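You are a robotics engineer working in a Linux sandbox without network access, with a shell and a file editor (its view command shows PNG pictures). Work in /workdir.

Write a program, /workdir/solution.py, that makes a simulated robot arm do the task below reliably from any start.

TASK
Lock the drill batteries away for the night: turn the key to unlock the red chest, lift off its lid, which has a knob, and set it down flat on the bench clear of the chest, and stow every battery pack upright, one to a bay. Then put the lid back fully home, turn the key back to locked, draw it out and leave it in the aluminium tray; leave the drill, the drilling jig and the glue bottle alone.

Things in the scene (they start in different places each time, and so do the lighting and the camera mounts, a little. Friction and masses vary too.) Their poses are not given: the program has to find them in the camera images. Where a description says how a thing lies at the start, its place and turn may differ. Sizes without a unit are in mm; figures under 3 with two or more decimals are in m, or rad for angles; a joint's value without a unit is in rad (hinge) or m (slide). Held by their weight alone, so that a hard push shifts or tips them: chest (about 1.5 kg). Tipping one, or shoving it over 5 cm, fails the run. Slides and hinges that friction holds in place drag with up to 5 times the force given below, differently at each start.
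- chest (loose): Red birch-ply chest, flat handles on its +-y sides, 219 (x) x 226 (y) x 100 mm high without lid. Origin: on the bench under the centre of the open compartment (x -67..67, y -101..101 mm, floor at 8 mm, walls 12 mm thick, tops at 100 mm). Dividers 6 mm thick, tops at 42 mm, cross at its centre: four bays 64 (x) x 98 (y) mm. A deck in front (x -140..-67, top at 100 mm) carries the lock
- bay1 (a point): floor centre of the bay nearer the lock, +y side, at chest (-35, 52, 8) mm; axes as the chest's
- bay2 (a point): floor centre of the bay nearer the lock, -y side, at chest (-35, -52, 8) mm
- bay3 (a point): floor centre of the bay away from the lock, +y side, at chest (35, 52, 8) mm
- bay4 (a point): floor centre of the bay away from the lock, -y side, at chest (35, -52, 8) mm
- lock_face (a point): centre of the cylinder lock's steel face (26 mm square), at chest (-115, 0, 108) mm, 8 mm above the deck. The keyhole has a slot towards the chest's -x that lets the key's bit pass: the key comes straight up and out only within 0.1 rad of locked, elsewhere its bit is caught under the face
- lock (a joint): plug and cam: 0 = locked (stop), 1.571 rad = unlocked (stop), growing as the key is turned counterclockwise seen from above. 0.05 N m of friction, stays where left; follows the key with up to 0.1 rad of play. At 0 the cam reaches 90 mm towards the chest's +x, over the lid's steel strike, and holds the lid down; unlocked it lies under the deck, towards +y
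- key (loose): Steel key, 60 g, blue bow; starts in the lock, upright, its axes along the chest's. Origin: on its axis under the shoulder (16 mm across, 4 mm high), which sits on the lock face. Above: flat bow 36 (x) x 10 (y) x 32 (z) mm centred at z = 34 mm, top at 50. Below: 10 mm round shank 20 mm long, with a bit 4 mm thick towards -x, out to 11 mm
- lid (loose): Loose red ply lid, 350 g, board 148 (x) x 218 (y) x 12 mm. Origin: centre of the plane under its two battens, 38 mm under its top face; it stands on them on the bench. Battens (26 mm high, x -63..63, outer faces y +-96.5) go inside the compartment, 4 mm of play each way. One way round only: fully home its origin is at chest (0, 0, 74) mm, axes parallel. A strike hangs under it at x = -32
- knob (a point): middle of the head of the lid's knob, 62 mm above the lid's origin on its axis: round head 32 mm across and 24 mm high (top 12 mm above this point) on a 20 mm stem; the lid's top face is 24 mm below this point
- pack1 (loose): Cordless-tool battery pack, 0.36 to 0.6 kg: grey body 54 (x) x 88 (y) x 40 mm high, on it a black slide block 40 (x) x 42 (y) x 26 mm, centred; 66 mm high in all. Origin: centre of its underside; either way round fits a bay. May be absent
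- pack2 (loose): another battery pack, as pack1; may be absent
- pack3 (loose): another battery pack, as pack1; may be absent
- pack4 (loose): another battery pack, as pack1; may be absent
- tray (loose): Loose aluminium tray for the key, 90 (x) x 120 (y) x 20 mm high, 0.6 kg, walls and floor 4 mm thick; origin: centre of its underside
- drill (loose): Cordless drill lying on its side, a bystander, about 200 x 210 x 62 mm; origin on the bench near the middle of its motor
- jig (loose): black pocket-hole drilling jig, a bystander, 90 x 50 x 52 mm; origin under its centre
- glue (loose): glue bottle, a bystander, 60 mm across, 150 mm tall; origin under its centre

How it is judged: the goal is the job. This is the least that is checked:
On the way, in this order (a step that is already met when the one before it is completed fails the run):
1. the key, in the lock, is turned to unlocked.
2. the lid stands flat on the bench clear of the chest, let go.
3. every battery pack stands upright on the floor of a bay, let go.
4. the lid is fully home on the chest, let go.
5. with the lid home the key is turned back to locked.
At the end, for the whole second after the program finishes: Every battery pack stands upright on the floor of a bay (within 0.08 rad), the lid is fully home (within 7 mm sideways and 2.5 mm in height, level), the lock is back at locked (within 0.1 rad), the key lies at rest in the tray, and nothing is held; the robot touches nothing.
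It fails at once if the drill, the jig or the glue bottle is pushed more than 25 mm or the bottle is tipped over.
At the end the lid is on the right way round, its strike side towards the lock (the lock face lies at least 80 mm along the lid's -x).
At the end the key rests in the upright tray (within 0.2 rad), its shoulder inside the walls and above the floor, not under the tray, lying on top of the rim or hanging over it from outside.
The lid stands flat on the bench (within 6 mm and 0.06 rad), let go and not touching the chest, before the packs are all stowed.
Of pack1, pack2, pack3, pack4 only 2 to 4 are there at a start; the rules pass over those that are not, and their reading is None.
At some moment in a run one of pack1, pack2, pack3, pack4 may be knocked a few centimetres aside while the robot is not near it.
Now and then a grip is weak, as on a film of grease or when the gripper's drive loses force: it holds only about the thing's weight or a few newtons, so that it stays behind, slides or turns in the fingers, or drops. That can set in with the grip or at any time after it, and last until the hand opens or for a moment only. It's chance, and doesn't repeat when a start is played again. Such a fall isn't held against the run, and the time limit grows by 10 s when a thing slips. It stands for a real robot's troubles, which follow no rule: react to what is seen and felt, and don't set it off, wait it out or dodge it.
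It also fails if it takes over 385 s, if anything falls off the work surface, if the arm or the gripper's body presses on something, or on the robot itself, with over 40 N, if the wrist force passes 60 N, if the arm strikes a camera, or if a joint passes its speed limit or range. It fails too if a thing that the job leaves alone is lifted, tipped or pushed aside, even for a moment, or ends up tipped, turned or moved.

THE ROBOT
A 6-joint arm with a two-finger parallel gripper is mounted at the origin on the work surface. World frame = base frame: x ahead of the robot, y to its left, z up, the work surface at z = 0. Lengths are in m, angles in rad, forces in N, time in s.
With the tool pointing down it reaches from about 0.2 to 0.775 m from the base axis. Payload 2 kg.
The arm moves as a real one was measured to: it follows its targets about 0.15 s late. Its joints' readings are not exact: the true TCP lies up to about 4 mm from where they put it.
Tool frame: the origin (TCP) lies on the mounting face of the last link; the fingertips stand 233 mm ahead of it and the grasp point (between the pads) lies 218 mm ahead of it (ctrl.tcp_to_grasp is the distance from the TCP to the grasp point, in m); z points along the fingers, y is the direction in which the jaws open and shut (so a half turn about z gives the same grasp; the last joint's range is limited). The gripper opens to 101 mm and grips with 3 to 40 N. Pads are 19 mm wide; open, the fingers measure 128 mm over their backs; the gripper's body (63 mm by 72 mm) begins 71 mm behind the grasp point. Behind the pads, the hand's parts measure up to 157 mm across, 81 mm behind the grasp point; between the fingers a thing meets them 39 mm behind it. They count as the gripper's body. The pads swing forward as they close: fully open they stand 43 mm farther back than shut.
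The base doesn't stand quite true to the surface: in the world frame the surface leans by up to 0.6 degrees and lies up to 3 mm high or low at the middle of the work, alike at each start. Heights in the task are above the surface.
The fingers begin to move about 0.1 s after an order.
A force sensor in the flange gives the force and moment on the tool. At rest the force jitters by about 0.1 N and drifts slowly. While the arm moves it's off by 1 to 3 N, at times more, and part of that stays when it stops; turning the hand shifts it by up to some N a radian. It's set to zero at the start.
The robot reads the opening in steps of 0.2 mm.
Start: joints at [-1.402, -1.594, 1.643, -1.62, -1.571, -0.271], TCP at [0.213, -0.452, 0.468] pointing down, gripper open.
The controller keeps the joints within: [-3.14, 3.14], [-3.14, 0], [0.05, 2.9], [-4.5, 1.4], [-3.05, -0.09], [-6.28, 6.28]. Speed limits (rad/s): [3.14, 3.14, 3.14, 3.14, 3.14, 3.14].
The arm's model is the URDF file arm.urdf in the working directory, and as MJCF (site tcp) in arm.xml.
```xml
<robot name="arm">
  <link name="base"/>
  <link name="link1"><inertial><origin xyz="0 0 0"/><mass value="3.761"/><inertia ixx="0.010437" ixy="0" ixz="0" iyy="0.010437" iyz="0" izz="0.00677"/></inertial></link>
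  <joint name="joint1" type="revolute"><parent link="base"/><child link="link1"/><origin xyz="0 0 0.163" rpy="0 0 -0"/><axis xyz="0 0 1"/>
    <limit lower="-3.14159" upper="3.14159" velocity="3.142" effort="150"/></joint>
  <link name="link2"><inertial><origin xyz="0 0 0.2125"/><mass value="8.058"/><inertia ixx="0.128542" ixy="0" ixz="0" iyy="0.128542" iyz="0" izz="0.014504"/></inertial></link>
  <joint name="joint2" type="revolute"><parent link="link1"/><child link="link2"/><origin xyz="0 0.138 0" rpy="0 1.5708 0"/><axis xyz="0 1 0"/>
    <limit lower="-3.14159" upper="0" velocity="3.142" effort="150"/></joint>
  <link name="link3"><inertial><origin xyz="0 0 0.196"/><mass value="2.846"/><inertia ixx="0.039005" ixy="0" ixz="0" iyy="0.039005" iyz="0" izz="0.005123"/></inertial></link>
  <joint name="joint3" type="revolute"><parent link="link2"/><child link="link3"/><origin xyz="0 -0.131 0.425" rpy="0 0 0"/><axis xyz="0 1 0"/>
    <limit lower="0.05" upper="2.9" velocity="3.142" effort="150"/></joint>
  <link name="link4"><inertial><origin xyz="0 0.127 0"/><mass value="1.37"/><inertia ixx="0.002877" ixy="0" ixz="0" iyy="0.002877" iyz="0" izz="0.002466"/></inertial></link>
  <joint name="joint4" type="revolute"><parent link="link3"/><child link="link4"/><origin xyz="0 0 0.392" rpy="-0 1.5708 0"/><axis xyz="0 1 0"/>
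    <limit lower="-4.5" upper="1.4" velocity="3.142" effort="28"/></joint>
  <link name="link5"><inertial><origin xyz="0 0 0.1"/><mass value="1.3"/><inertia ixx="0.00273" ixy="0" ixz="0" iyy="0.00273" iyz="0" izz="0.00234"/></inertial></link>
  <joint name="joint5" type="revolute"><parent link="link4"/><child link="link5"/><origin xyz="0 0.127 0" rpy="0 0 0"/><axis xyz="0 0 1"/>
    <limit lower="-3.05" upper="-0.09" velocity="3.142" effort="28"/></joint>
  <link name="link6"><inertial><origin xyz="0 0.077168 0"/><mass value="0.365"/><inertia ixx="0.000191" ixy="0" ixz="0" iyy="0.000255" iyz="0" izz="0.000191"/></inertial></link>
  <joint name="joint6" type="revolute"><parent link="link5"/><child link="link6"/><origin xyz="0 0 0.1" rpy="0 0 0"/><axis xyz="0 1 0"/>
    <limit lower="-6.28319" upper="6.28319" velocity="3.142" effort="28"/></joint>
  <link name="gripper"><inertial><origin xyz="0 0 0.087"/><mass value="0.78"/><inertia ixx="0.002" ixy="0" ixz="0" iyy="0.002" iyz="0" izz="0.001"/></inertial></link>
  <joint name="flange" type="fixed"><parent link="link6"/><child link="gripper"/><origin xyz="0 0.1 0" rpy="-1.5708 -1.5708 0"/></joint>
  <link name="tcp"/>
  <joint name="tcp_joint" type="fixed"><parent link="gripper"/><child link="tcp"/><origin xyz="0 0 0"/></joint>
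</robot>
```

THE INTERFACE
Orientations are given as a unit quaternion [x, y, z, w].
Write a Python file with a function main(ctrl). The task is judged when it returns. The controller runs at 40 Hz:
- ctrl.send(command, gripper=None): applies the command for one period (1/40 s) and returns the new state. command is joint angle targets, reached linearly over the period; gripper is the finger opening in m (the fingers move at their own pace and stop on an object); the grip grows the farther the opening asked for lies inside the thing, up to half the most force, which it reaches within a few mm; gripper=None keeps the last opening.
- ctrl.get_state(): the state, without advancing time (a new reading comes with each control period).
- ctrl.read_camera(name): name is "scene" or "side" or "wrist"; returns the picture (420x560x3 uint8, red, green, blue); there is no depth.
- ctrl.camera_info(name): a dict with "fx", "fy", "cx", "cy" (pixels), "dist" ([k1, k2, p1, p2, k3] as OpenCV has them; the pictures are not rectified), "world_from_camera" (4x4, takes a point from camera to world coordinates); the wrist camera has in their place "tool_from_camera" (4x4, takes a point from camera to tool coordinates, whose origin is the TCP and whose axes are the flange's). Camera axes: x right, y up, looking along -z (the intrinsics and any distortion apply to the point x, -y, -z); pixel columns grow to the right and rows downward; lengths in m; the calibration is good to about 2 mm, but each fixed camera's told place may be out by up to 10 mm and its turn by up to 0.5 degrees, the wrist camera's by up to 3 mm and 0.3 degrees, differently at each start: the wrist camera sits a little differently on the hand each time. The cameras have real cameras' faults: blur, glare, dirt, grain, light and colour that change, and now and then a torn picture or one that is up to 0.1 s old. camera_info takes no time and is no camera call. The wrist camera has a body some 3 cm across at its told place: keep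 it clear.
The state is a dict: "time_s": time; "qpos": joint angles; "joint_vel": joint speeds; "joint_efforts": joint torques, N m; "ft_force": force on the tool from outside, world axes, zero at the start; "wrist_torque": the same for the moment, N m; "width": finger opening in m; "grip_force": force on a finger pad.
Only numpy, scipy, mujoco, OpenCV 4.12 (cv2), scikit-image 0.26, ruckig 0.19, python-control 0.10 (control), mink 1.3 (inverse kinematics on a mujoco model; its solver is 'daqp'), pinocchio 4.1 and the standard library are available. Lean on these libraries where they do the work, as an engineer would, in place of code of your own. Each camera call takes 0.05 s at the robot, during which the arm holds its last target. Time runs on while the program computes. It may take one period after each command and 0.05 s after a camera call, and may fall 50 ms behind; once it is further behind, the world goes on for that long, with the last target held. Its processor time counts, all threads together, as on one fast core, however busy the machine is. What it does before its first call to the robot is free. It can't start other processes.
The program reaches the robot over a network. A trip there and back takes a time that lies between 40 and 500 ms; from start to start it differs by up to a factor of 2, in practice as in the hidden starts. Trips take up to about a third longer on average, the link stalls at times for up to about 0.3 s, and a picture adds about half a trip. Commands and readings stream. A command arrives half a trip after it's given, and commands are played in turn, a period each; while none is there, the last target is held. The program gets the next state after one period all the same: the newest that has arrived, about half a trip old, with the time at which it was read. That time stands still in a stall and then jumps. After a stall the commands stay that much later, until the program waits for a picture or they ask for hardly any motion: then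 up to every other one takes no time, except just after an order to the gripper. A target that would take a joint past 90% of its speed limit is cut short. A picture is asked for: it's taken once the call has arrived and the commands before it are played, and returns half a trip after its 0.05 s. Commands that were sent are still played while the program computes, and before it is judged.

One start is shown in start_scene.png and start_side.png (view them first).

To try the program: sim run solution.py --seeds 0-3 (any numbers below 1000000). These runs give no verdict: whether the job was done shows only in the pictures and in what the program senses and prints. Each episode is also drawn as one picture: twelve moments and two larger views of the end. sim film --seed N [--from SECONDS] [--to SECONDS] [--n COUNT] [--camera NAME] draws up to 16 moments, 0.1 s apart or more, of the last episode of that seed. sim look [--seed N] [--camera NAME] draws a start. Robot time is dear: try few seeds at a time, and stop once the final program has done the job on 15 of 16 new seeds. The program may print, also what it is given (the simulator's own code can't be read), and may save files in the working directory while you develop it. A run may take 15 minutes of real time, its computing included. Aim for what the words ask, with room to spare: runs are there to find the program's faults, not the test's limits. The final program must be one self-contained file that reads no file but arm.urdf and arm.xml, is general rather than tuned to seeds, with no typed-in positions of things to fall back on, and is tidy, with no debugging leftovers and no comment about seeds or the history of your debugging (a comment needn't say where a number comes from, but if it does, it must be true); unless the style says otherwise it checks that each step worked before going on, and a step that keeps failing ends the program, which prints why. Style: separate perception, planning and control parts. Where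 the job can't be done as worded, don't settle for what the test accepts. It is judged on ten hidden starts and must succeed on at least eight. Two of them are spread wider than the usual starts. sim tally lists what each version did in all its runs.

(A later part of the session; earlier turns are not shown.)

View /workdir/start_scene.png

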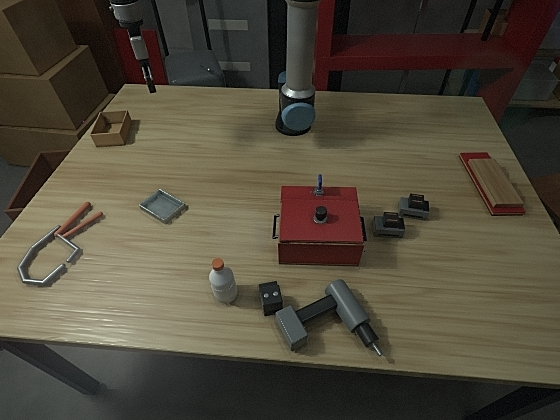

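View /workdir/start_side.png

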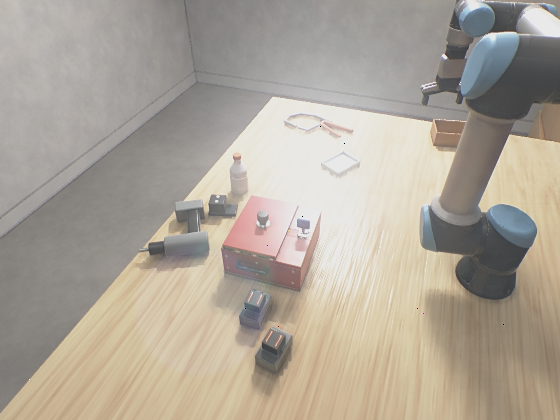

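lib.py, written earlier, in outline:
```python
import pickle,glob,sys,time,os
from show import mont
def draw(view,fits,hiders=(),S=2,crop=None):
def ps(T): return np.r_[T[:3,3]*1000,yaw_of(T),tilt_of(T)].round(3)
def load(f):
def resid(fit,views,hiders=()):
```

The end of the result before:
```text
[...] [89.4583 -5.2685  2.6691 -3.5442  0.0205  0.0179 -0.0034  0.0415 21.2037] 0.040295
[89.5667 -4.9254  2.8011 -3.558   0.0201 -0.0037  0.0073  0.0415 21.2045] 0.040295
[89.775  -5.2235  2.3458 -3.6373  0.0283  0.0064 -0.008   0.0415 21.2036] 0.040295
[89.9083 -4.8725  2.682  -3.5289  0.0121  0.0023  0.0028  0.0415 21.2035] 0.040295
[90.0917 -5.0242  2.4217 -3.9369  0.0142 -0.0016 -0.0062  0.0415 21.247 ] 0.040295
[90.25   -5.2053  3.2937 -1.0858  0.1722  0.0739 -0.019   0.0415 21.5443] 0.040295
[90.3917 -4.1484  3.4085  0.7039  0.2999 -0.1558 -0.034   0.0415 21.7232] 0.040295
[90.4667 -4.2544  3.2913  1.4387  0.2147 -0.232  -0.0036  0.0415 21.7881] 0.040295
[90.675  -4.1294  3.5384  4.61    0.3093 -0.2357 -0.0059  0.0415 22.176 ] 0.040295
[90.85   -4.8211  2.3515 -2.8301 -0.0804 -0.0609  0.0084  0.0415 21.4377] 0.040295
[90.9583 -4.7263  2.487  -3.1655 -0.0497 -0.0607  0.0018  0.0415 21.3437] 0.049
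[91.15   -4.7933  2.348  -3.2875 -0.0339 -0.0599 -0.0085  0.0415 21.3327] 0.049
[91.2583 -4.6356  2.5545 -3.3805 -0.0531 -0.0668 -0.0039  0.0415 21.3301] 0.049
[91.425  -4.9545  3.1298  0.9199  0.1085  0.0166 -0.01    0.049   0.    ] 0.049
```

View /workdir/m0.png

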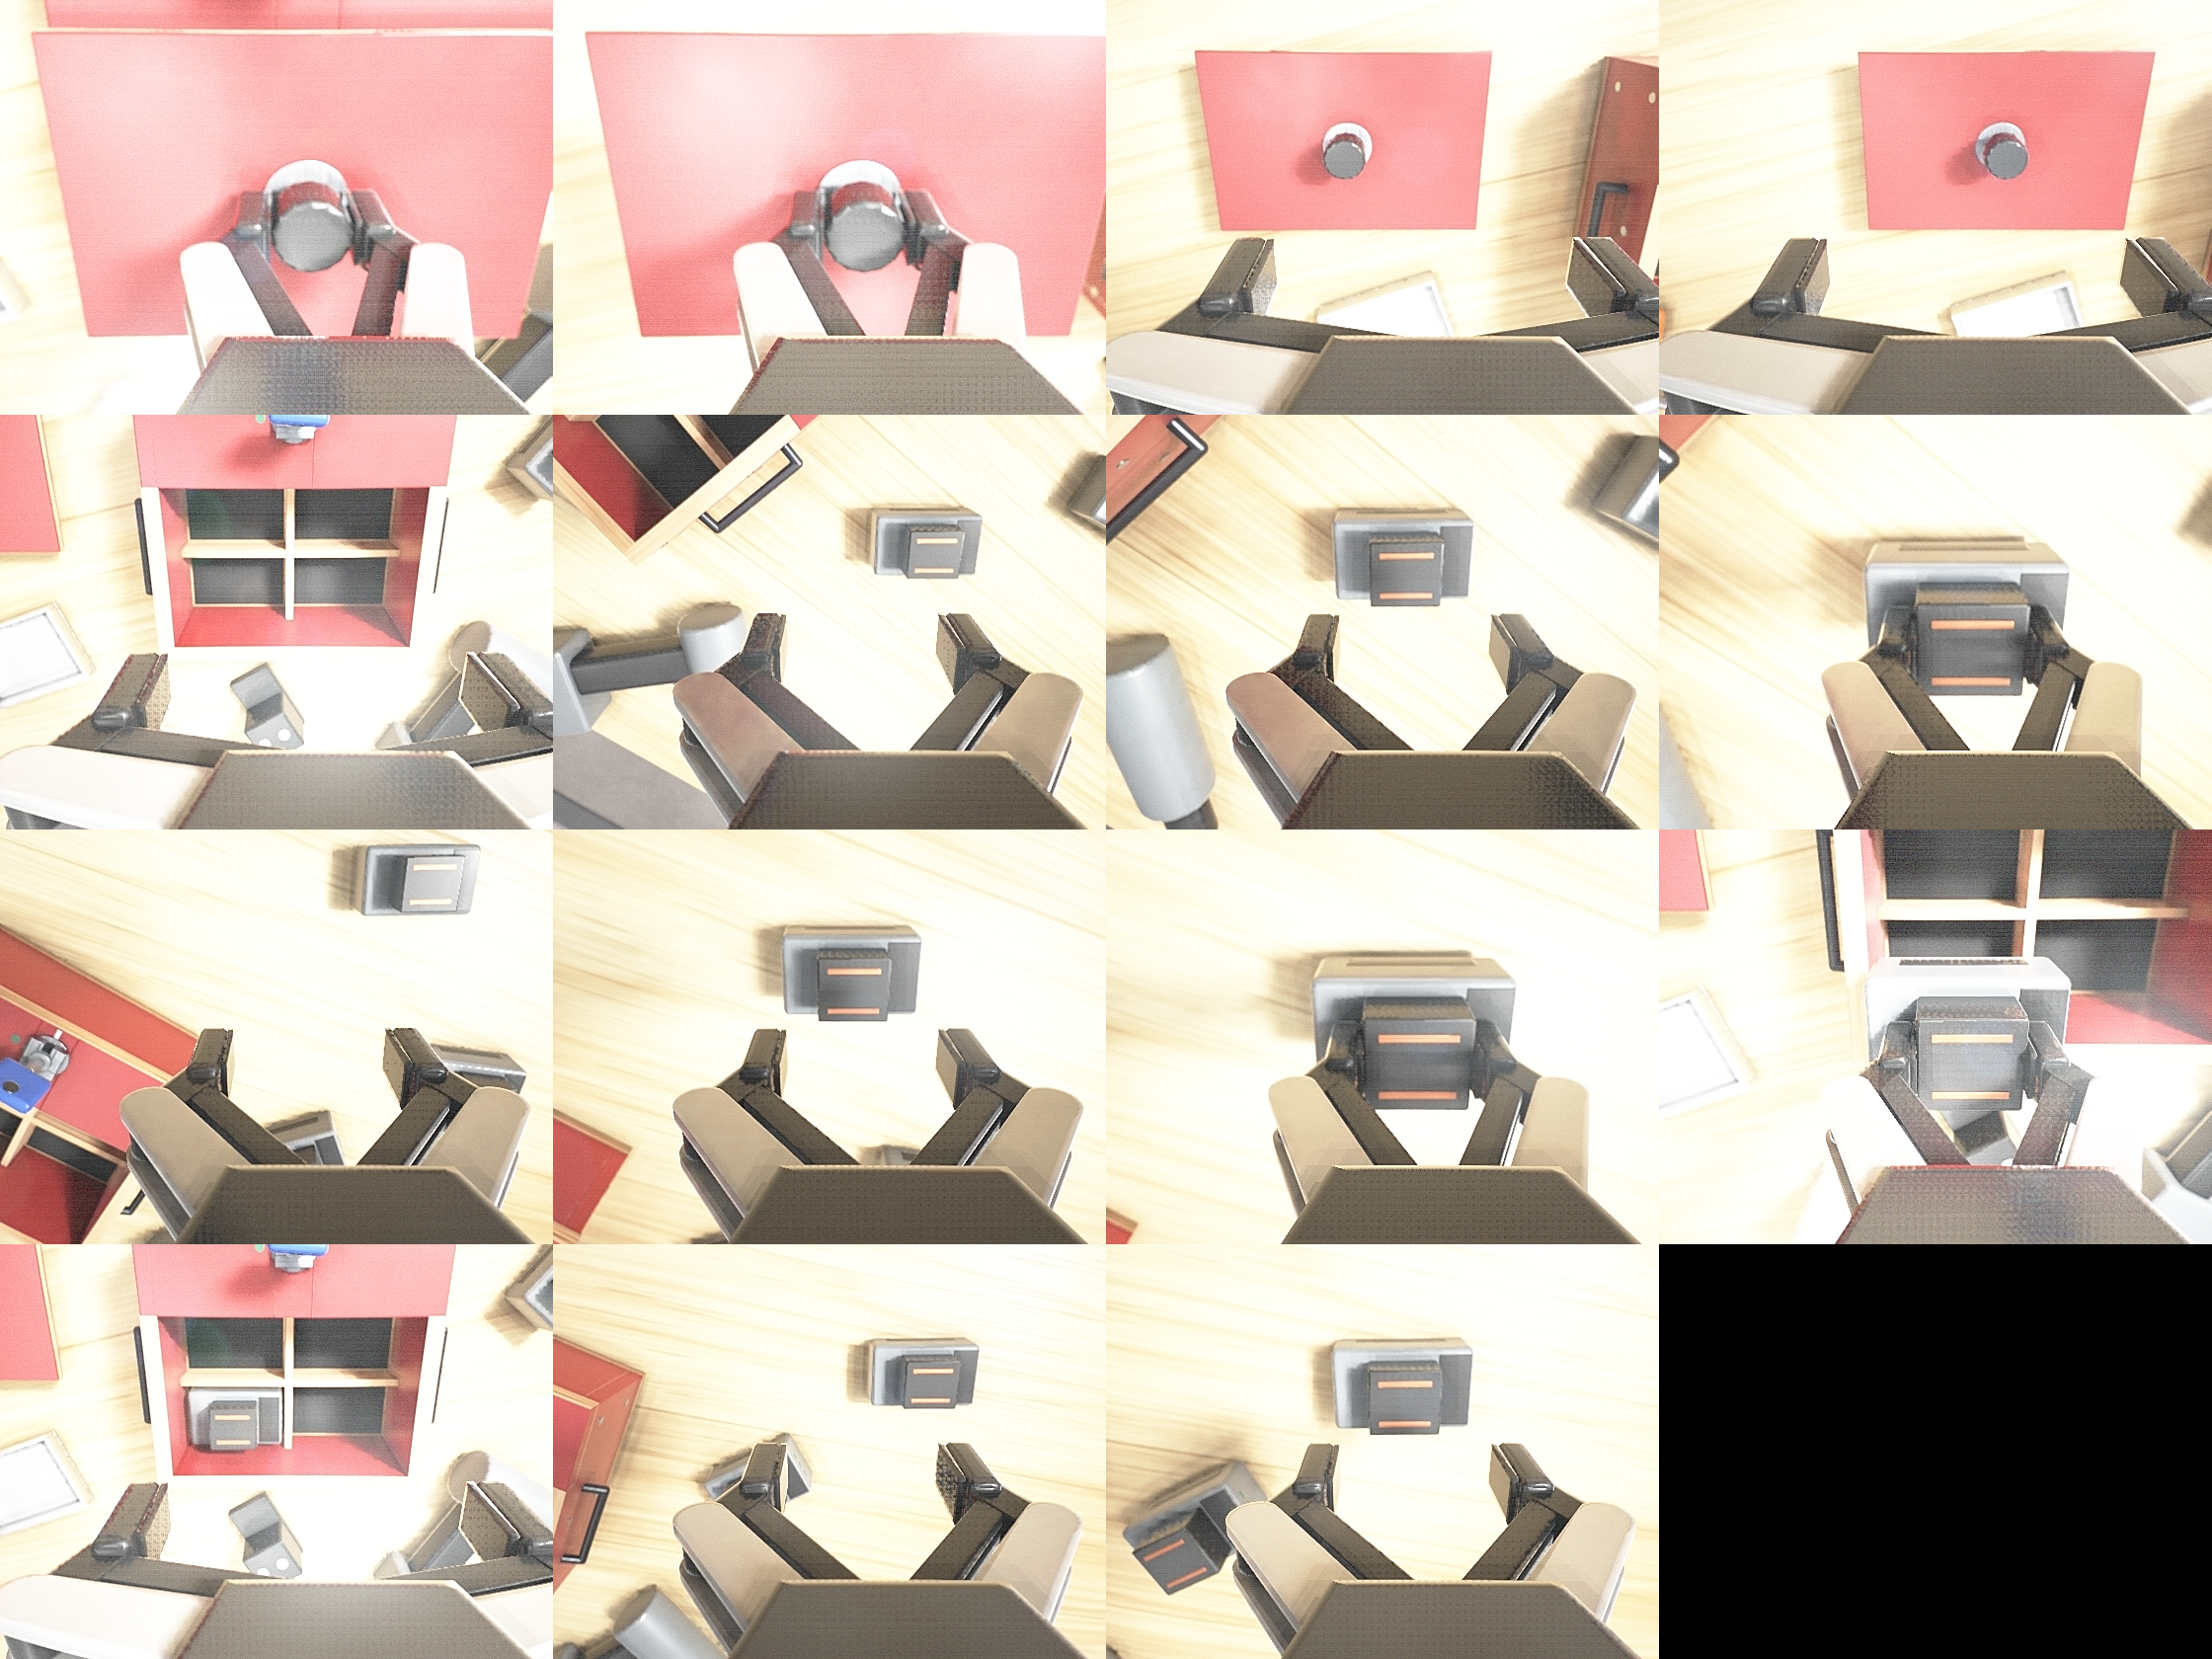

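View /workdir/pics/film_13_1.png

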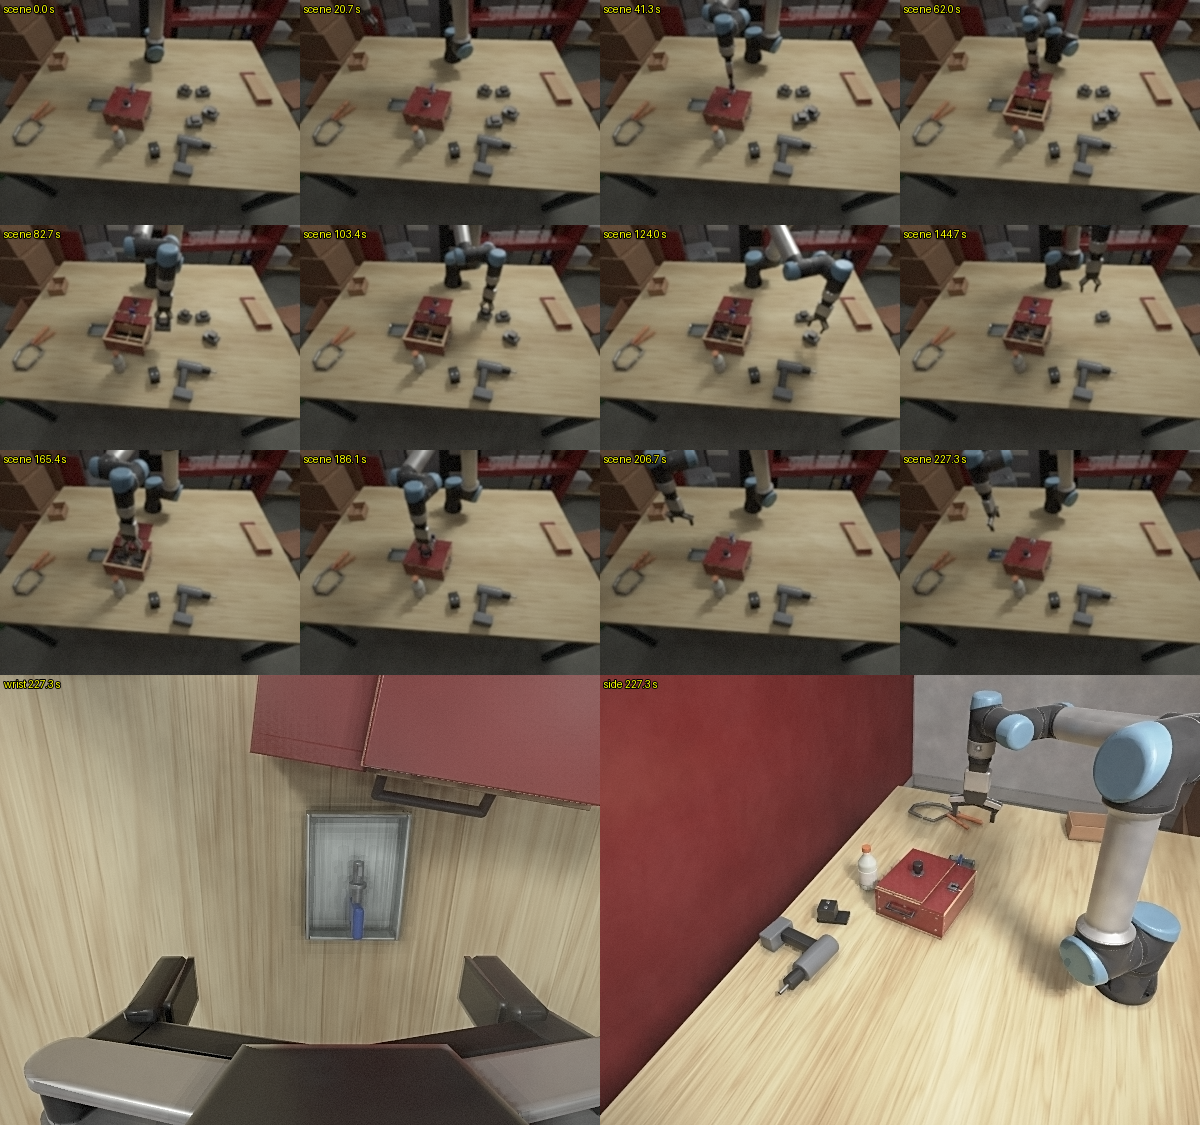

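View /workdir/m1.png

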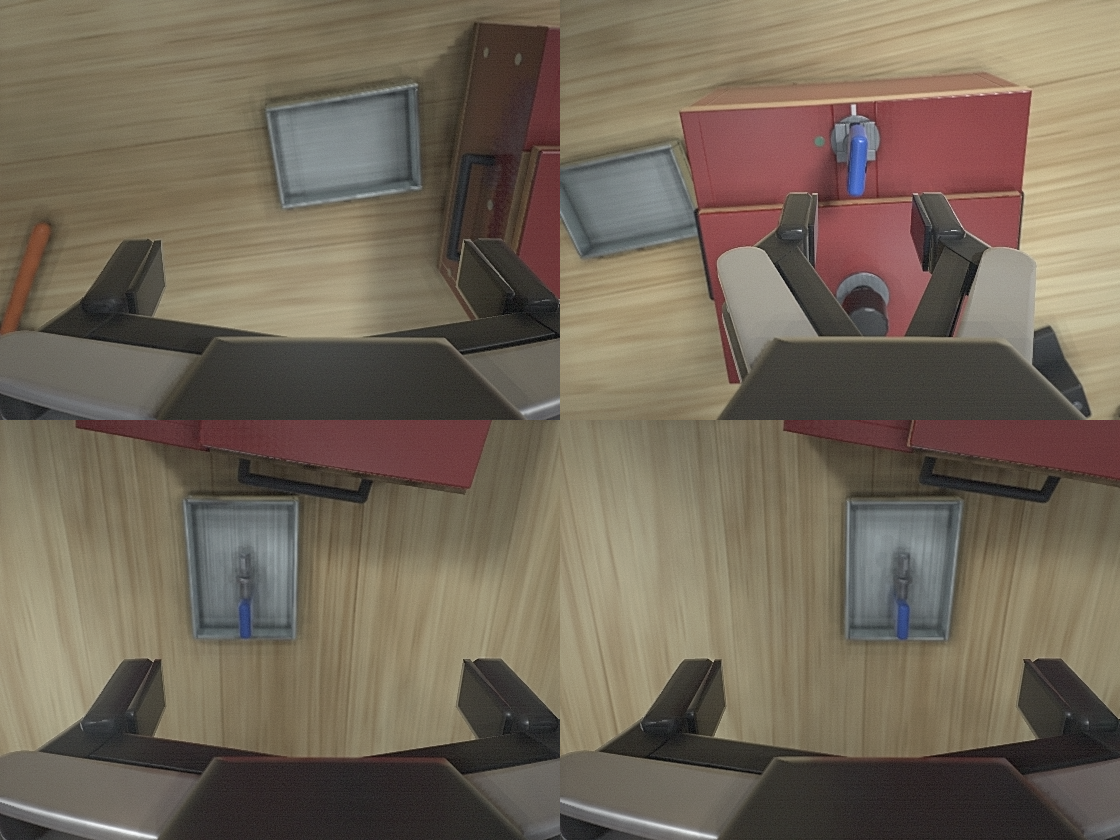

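```bash
cd /workdir; python - <<'E'
from lib import *
r,V,T=loadj('data/j_1202431.pkl'); tr=r['tr']
for row in tr[(tr[:,0]>112.5)&(tr[:,0]<116.5)][::3]: print(row[:9].round(3),row[-1])
I=[]
for t in (79.2,93.1,97.4):
    v=V[T.index(t)]; v=View(v.image,v.camera,TOOL_IN_HAND,v.opening)
    for rs in ((14,9,6,4,3,2),(6,4,3,2)):
        x=fit_shape(PACK,frame([0,0,-.054]),np.array([0.01, 0.02, 0.01, 0.005, 0.3, .005]),[v],reaches=rs); print(ps(x.frame),x.support)
        if rs[0]==14: I.append(draw(v,[x],S=4)[400:1300,700:1700])
for t in (71.7,73.7,107.3):
    v=V[T.index(t)]; 
    P=find_pack_tops(v,Grid((.2,-.1),(.85,.6),.002),.066 if t<100 else .074); x=fit_shape(PACK,P[0][1],ON_PLANE,[v]); print(P[0][0],x.support); u=v.project(x.frame[:3,3]+[0,0,.04])[0]*6; u=np.maximum(u.astype(int)-[500,450],0)
    I.append(draw(v,[x],S=6)[u[1]:u[1]+900,u[0]:u[0]+1000])
mont(I,3)
E
```

View /workdir/m.png

```text
[112.508   3.721  -6.741  -0.504  -0.223  -0.135   0.037   0.062   0.   ] 0.062
[112.575   3.774  -6.531   0.219  -0.221  -0.129   0.032   0.062   0.   ] 0.062
[112.65    3.186  -7.039   0.589  -0.226  -0.128   0.041   0.062   0.   ] 0.062
[112.725   3.323  -6.887   0.016  -0.209  -0.138   0.04    0.062   0.   ] 0.062
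[112.767   3.412  -6.927   0.182  -0.216  -0.119   0.059   0.062   0.   ] 0.062
[112.842   3.255  -6.768   0.098  -0.222  -0.124   0.027   0.062   0.   ] 0.062
[112.908   3.679  -6.813   0.452  -0.21   -0.128   0.042   0.062   0.   ] 0.062
[113.017   3.369  -6.606   0.217  -0.209  -0.127   0.041   0.062   0.   ] 0.062
[113.1     3.376  -6.758   0.401  -0.209  -0.131   0.046   0.062   0.   ] 0.062
[113.175   3.173  -6.627   0.413  -0.209  -0.146   0.037   0.062   0.   ] 0.062
[113.225   3.51   -6.813   0.502  -0.219  -0.128   0.05    0.062   0.   ] 0.062
[113.283   3.817  -6.528   1.304  -0.211  -0.133   0.042   0.062   0.   ] 0.062
[113.358   3.753  -5.911   0.888  -0.22   -0.127   0.047   0.062   0.   ] 0.062
[113.483   3.594  -6.715   1.18   -0.219  -0.13    0.047   0.062   0.   ] 0.062
[113.542   2.753  -6.338   0.747  -0.205  -0.135   0.044   0.062   0.   ] 0.062
[113.625   2.865  -6.167   0.351  -0.205  -0.14    0.047   0.062   0.   ] 0.062
[113.7     3.109  -6.389   0.146  -0.208  -0.126   0.042   0.062   0.   ] 0.062
[113.775   3.067  -6.15    0.672  -0.209  -0.138   0.041   0.062   0.   ] 0.062
[113.842   3.679  -6.315   0.133  -0.215  -0.117   0.053   0.062   0.   ] 0.062
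[113.917   3.543  -6.781   0.305  -0.209  -0.134   0.045   0.062   0.   ] 0.062
[113.95    3.557  -6.995   0.004  -0.214  -0.131   0.034   0.062   0.   ] 0.062
[114.025   3.398  -6.921   0.013  -0.216  -0.118   0.031   0.062   0.   ] 0.062
[114.142   3.404  -6.663   0.503  -0.213  -0.127   0.038   0.062   0.   ] 0.030000000000000002
[114.208   3.542  -6.861   0.325  -0.221  -0.141   0.038   0.062   0.   ] 0.030000000000000002
[114.275   3.497  -6.876   0.589  -0.222  -0.12    0.048   0.062   0.   ] 0.030000000000000002
[114.35    3.584  -7.033   0.616  -0.212  -0.135   0.04    0.062   0.   ] 0.030000000000000002
[114.45    3.614  -6.885   0.349  -0.227  -0.132   0.038   0.062   0.   ] 0.030000000000000002
[114.508   3.722  -6.844   0.154  -0.204  -0.148   0.043   0.057   0.   ] 0.030000000000000002
[114.592  -0.697   1.308  14.675   2.634   1.398   0.129   0.047   7.769] 0.030000000000000002
[114.667   2.2   -14.544  18.221  -2.305   0.475   0.11    0.042  16.528] 0.030000000000000002
[114.742   2.133 -14.39   17.223  -2.16    0.398   0.128   0.042  16.669] 0.030000000000000002
[114.792   2.302 -14.257  16.98   -2.134   0.38    0.13    0.042  16.757] 0.030000000000000002
[114.842   2.334 -13.931  17.065  -2.137   0.387   0.132   0.042  16.758] 0.030000000000000002
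[114.975   2.153 -13.966  17.198  -2.125   0.385   0.13    0.042  16.756] 0.030000000000000002
[115.042   2.358 -14.296  16.887  -2.127   0.391   0.142   0.042  16.756] 0.030000000000000002
[115.117   2.336 -14.173  17.165  -2.132   0.397   0.132   0.042  16.755] 0.030000000000000002
[115.167   2.139 -13.768  17.11   -2.136   0.369   0.124   0.042  16.755] 0.030000000000000002
[115.233   2.367 -13.897  16.66   -2.089   0.334   0.149   0.042  16.659] 0.030000000000000002
[115.308   5.403 -10.443   7.068  -1.065  -0.641   0.026   0.042  19.041] 0.030000000000000002
[115.408   3.043  -7.111  -5.633  -0.208  -0.097   0.035   0.041  21.101] 0.030000000000000002
[115.475   3.095  -7.005  -4.659  -0.201  -0.153   0.035   0.041  21.135] 0.030000000000000002
[115.575   3.356  -6.567  -3.864  -0.187  -0.171   0.034   0.041  21.159] 0.030000000000000002
[115.65    3.457  -6.791  -4.818  -0.179  -0.176   0.032   0.041  21.155] 0.030000000000000002
[115.717   3.749  -7.146  -3.542  -0.186  -0.189   0.04    0.041  21.204] 0.030000000000000002
[115.783   3.234  -6.609  -3.641  -0.192  -0.136   0.034   0.041  21.164] 0.030000000000000002
[115.858   2.881  -6.781  -5.418  -0.208  -0.141   0.042   0.041  21.15 ] 0.030000000000000002
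[115.95    2.984  -6.751  -4.179  -0.183  -0.173   0.047   0.041  21.153] 0.030000000000000002
[116.008   3.28   -6.377  -4.2    -0.185  -0.158   0.04    0.041  21.154] 0.030000000000000002
[116.083   3.194  -6.971  -2.437  -0.276   0.001   0.049   0.041  21.452] 0.030000000000000002
[116.158   2.6    -7.263  -2.016  -0.291   0.022   0.052   0.041  21.484] 0.030000000000000002
[116.158   2.6    -7.263  -2.016  -0.291   0.022   0.052   0.041  21.484] 0.030000000000000002
[116.158   2.6    -7.263  -2.016  -0.291   0.022   0.052   0.041  21.484] 0.030000000000000002
[116.408   3.083  -7.485  -1.781  -0.314   0.056   0.065   0.041  21.519] 0.040295
[116.483   3.012  -7.226  -1.793  -0.309   0.05    0.059   0.041  21.52 ] 0.040295
[  1.274  -0.8   -50.112   0.      0.016] 0.8934010152284264
[  1.293  -0.804 -50.099   0.      0.016] 0.8934010152284264
[  0.041  -0.6   -52.05   -0.      0.022] 0.9187817258883249
[  0.043  -0.601 -52.051  -0.      0.022] 0.9086294416243654
[  0.954  -0.736 -51.654   0.      0.004] 0.828871363395072
[  0.927  -0.742 -51.793   0.      0.004] 0.8383797354581118
0.8786486983299255 0.7483703854777182
0.8567810654640198 0.8257261410788381
0.8337979912757874 0.5749218379536009
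```

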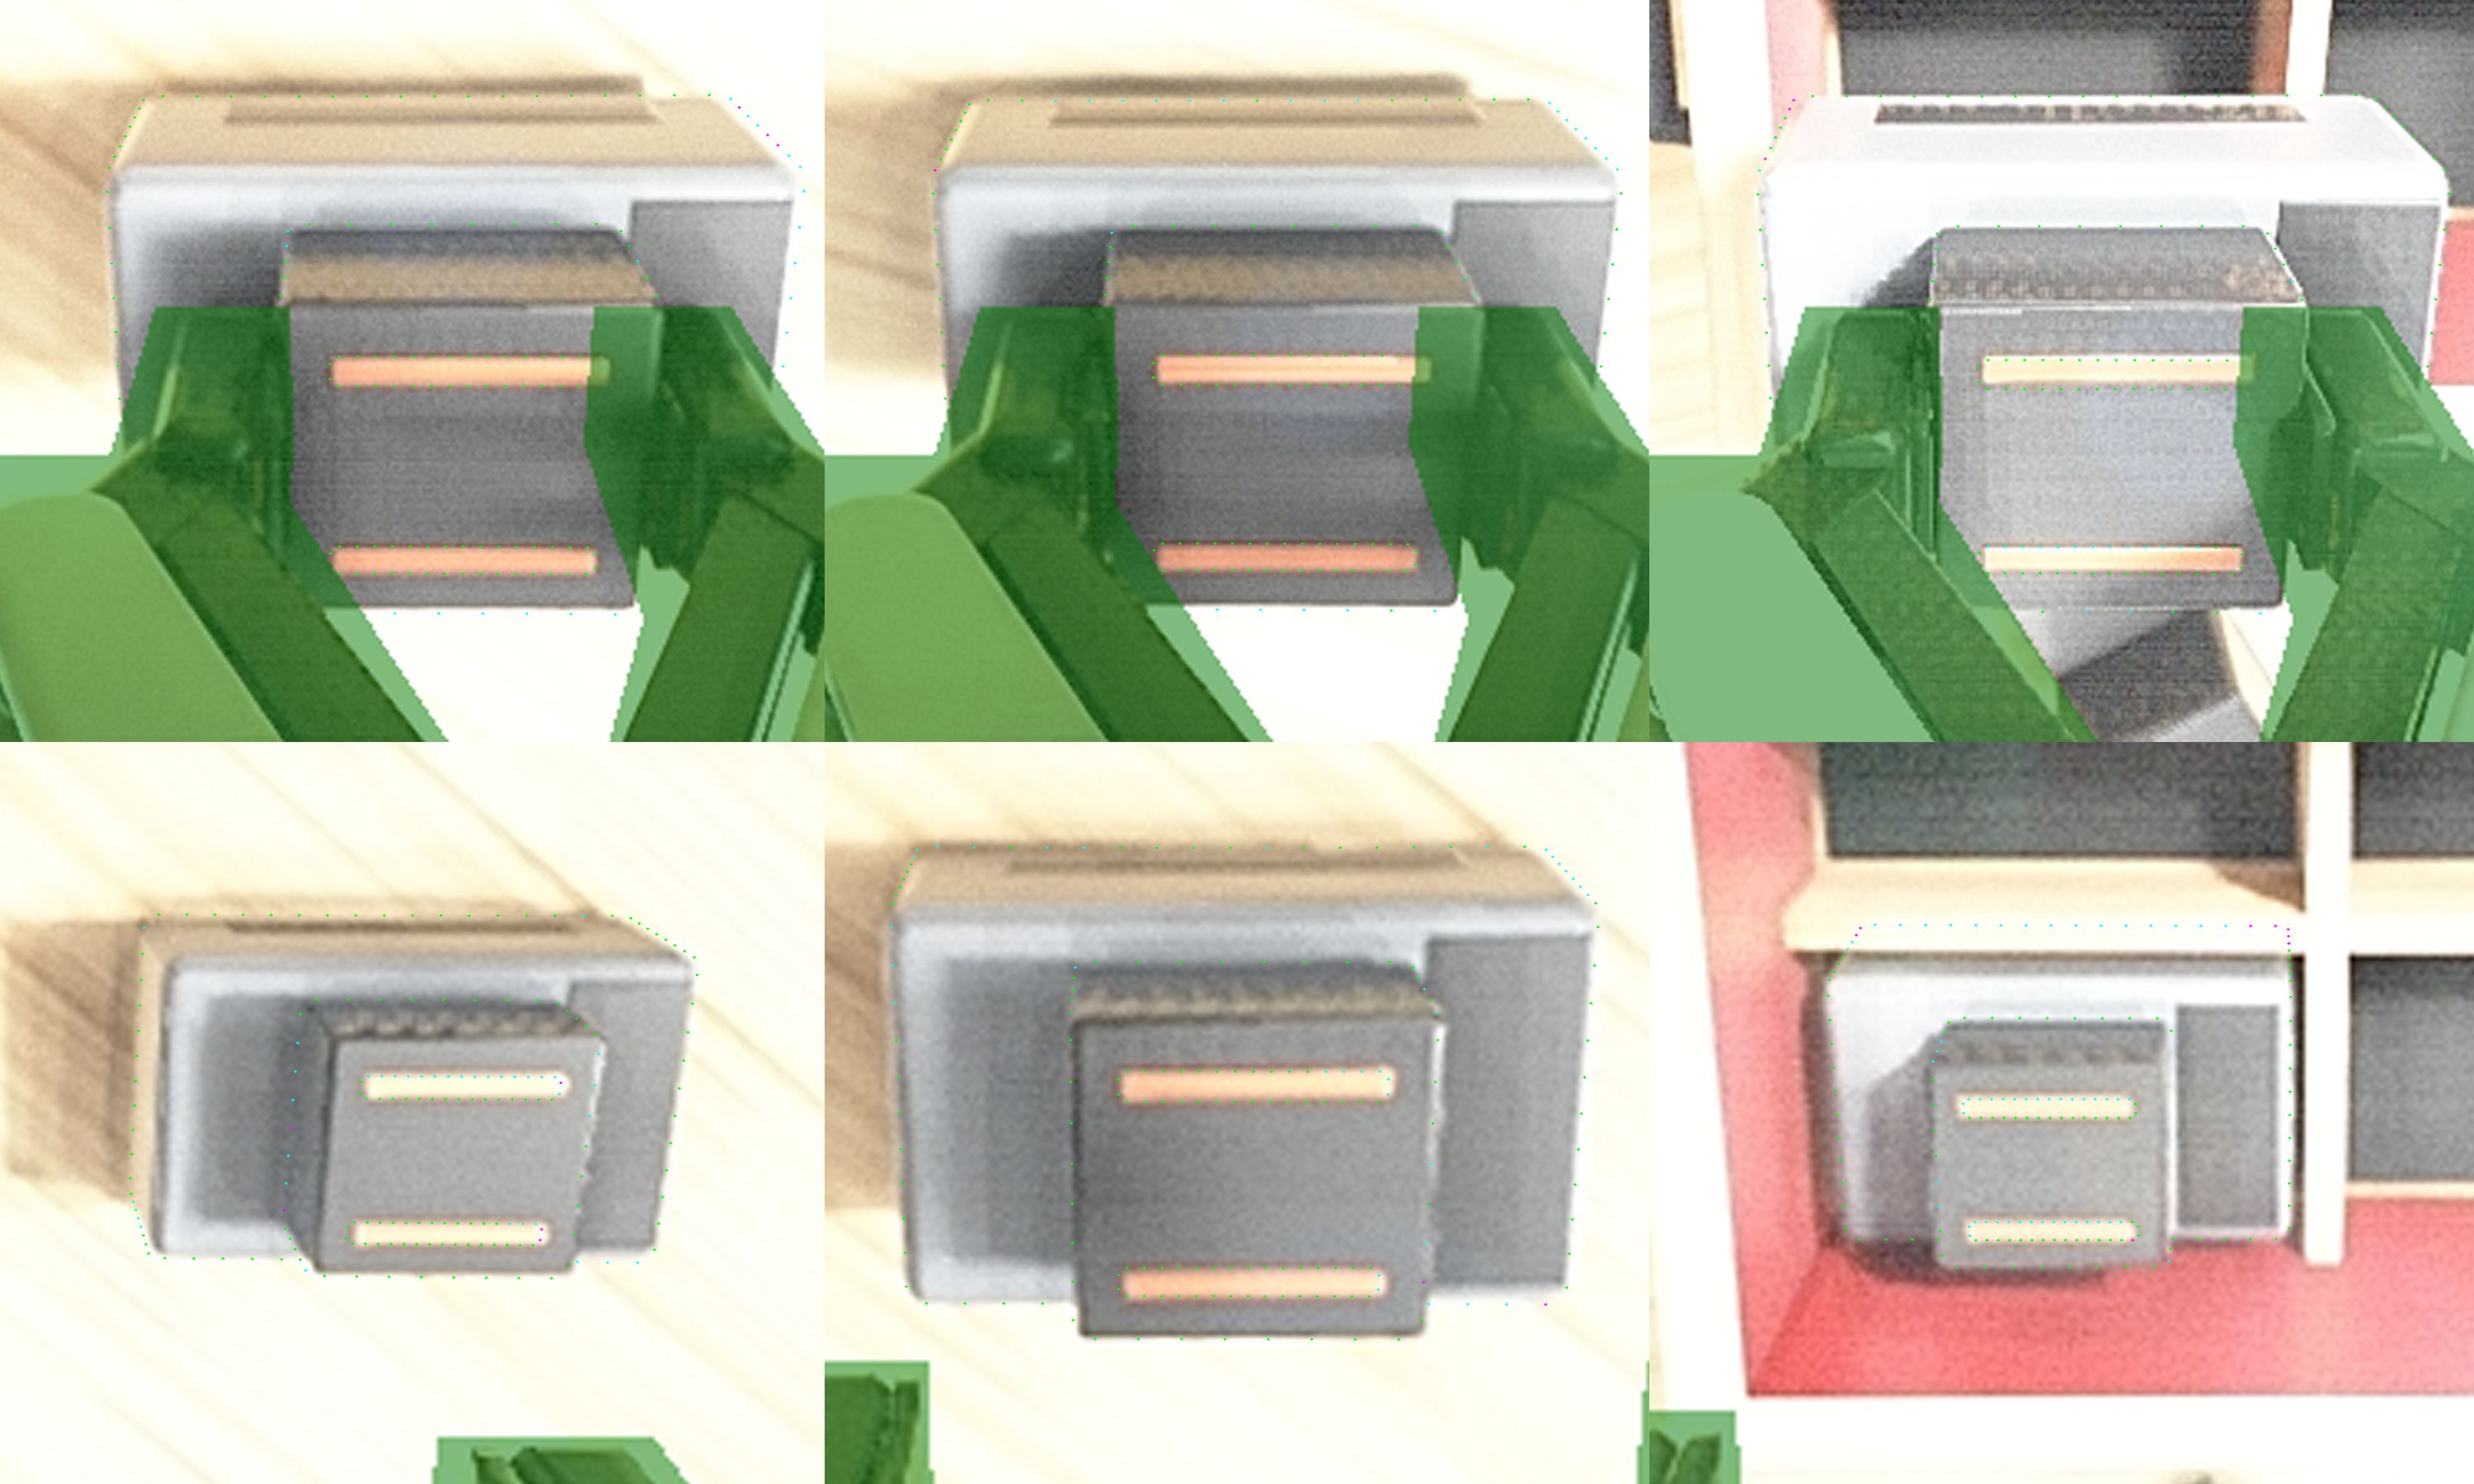

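```bash
cd /workdir; cat > t4.py <<'E'
from lib import *
exec(open('src/c_plan.py').read()+open('src/d_ctrl.py').read()); K=Kinematics()
for f,pairs in (('data/j_1202431.pkl',None),('data/j_1188327.pkl',None)):
    r,V,T=loadj(f); tr=r['tr']; print(r['mount'][:3,3], ps(r['know'][-1]['chest']))
    for i in range(len(V)-1):
        if V[i].opening and abs(V[i].opening-.062)<.003 and abs(V[i+1].opening-.062)<.003:
            H=V[i+1].carrier@inverse(TOOL_IN_HAND); G=frame([*H[:2,3],0],yaw_of(H))
            print(T[i],[ (ps(x.frame)[[0,1,3]],round(x.support,2)) for x in (fit_shape(PACK,G,ON_PLANE,[v]) for v in V[i:i+2])])
            x=fit_shape(PACK,G,LEVEL,V[i:i+2]); print('   both',ps(x.frame),x.support,'single z',[ps(fit_shape(PACK,G,LEVEL,[v]).frame)[2] for v in V[i:i+2]])
            g=tr[(tr[:,0]>T[i+1])&(tr[:,8]>1)]; print('   first contact w',g[0,7],'F',g[:12:3,3],'hand',ps(K.hand(g[0,9:15])))
            if i+2<len(V):
                v=V[i+2]; v=View(v.image,v.camera,TOOL_IN_HAND,v.opening); print('   inhand',ps(fit_shape(PACK,frame([0,0,-.054]),np.array([0.01, 0.02, 0.01, 0.005, 0.3, .005]),[v]).frame))
E
python t4.py
```

```text
[ 0.0843 -0.0133  0.0604] [610.091  76.246   1.169  -0.24    0.   ]
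71.7 [(array([579.911, 340.349,  -2.481]), np.float64(0.75)), (array([578.929, 340.259,  -2.485]), np.float64(0.83))]
   both [579.52  340.54   -1.608  -2.477   0.001] 0.6900595737365907 single z [np.float64(-3.893), np.float64(2.001)]
   first contact w 0.04257 F [18.635   4.2818  4.4472  4.5107] hand [579.677 340.374  52.529  -2.478   0.001]
   inhand [  1.307  -0.809 -50.084   0.      0.015]
86.0 [(array([290.249, 331.078,  -2.798]), np.float64(0.59)), (array([289.825, 332.134,  -2.81 ]), np.float64(0.83))]
   both [290.541 332.081  -1.863  -2.8     0.001] 0.7132133737920135 single z [np.float64(-2.246), np.float64(-2.617)]
   first contact w 0.041495 F [2.4992 2.4804 2.7963 2.5988] hand [290.689 332.067  52.3    -2.8     0.   ]
   inhand [  0.043  -0.602 -52.054  -0.      0.022]
109.7 [(array([445.618, 463.633,  -2.952]), np.float64(0.67)), (array([444.073, 463.758,  -2.952]), np.float64(0.8))]
   both [445.343 464.251  -3.313  -2.948   0.002] 0.7199170124481328 single z [np.float64(-3.427), np.float64(-2.739)]
   first contact w 0.046655 F [14.675  18.2213 17.2233 16.9797] hand [445.34  464.507  50.85   -2.948   0.001]
[ 0.0829 -0.0112  0.0599] [ 594.893 -107.312    1.601   -0.151    0.   ]
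72.8 [(array([597.513, 312.457,  -3.043]), np.float64(0.93)), (array([597.281, 311.84 ,  -3.039]), np.float64(0.89))]
   both [597.465 312.346  -0.137  -3.041   0.002] 0.9175666780010561 single z [np.float64(-1.118), np.float64(-0.05)]
   first contact w 0.04171 F [16.5985  2.4552  2.4931  2.433 ] hand [597.512 312.214  53.918  -3.042   0.   ]
   inhand [ -1.273  -0.18  -52.963   0.001   0.041]
96.8 [(array([381.282, 230.762,   2.588]), np.float64(0.97)), (array([380.305, 231.045,   2.588]), np.float64(0.92))]
   both [381.303 230.885  -1.47    2.588   0.002] 0.9543568464730291 single z [np.float64(-1.073), np.float64(-0.381)]
   first contact w 0.04171 F [6.1634 3.4885 3.7943 3.6376] hand [381.315 230.76   52.636   2.587   0.   ]
   inhand [ -0.416  -0.169 -52.915   0.      0.022]
121.2 [(array([550.982, 376.984,   2.478]), np.float64(0.97)), (array([549.792, 376.601,   2.476]), np.float64(0.95))]
   both [550.414 376.802  -0.109   2.473   0.001] 0.9401137830611368 single z [np.float64(0.835), np.float64(1.358)]
   first contact w 0.042355 F [2.4167 2.5115 2.8992 3.0017] hand [550.346 376.709  53.913   2.473   0.   ]
   inhand [ -0.641  -0.244 -52.644   0.      0.023]
145.8 [(array([385.643, 347.242,  -3.015]), np.float64(0.93)), (array([384.878, 347.242,  -3.011]), np.float64(0.88))]
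   both [385.945 347.628  -2.199  -3.012   0.002] 0.9343849516100232 single z [np.float64(-2.263), np.float64(-1.588)]
   first contact w 0.04171 F [18.4606  3.1938  2.9581  3.1742] hand [385.985 347.513  51.856  -3.012   0.   ]
   inhand [ -0.248   0.071 -51.959   0.      0.025]
```

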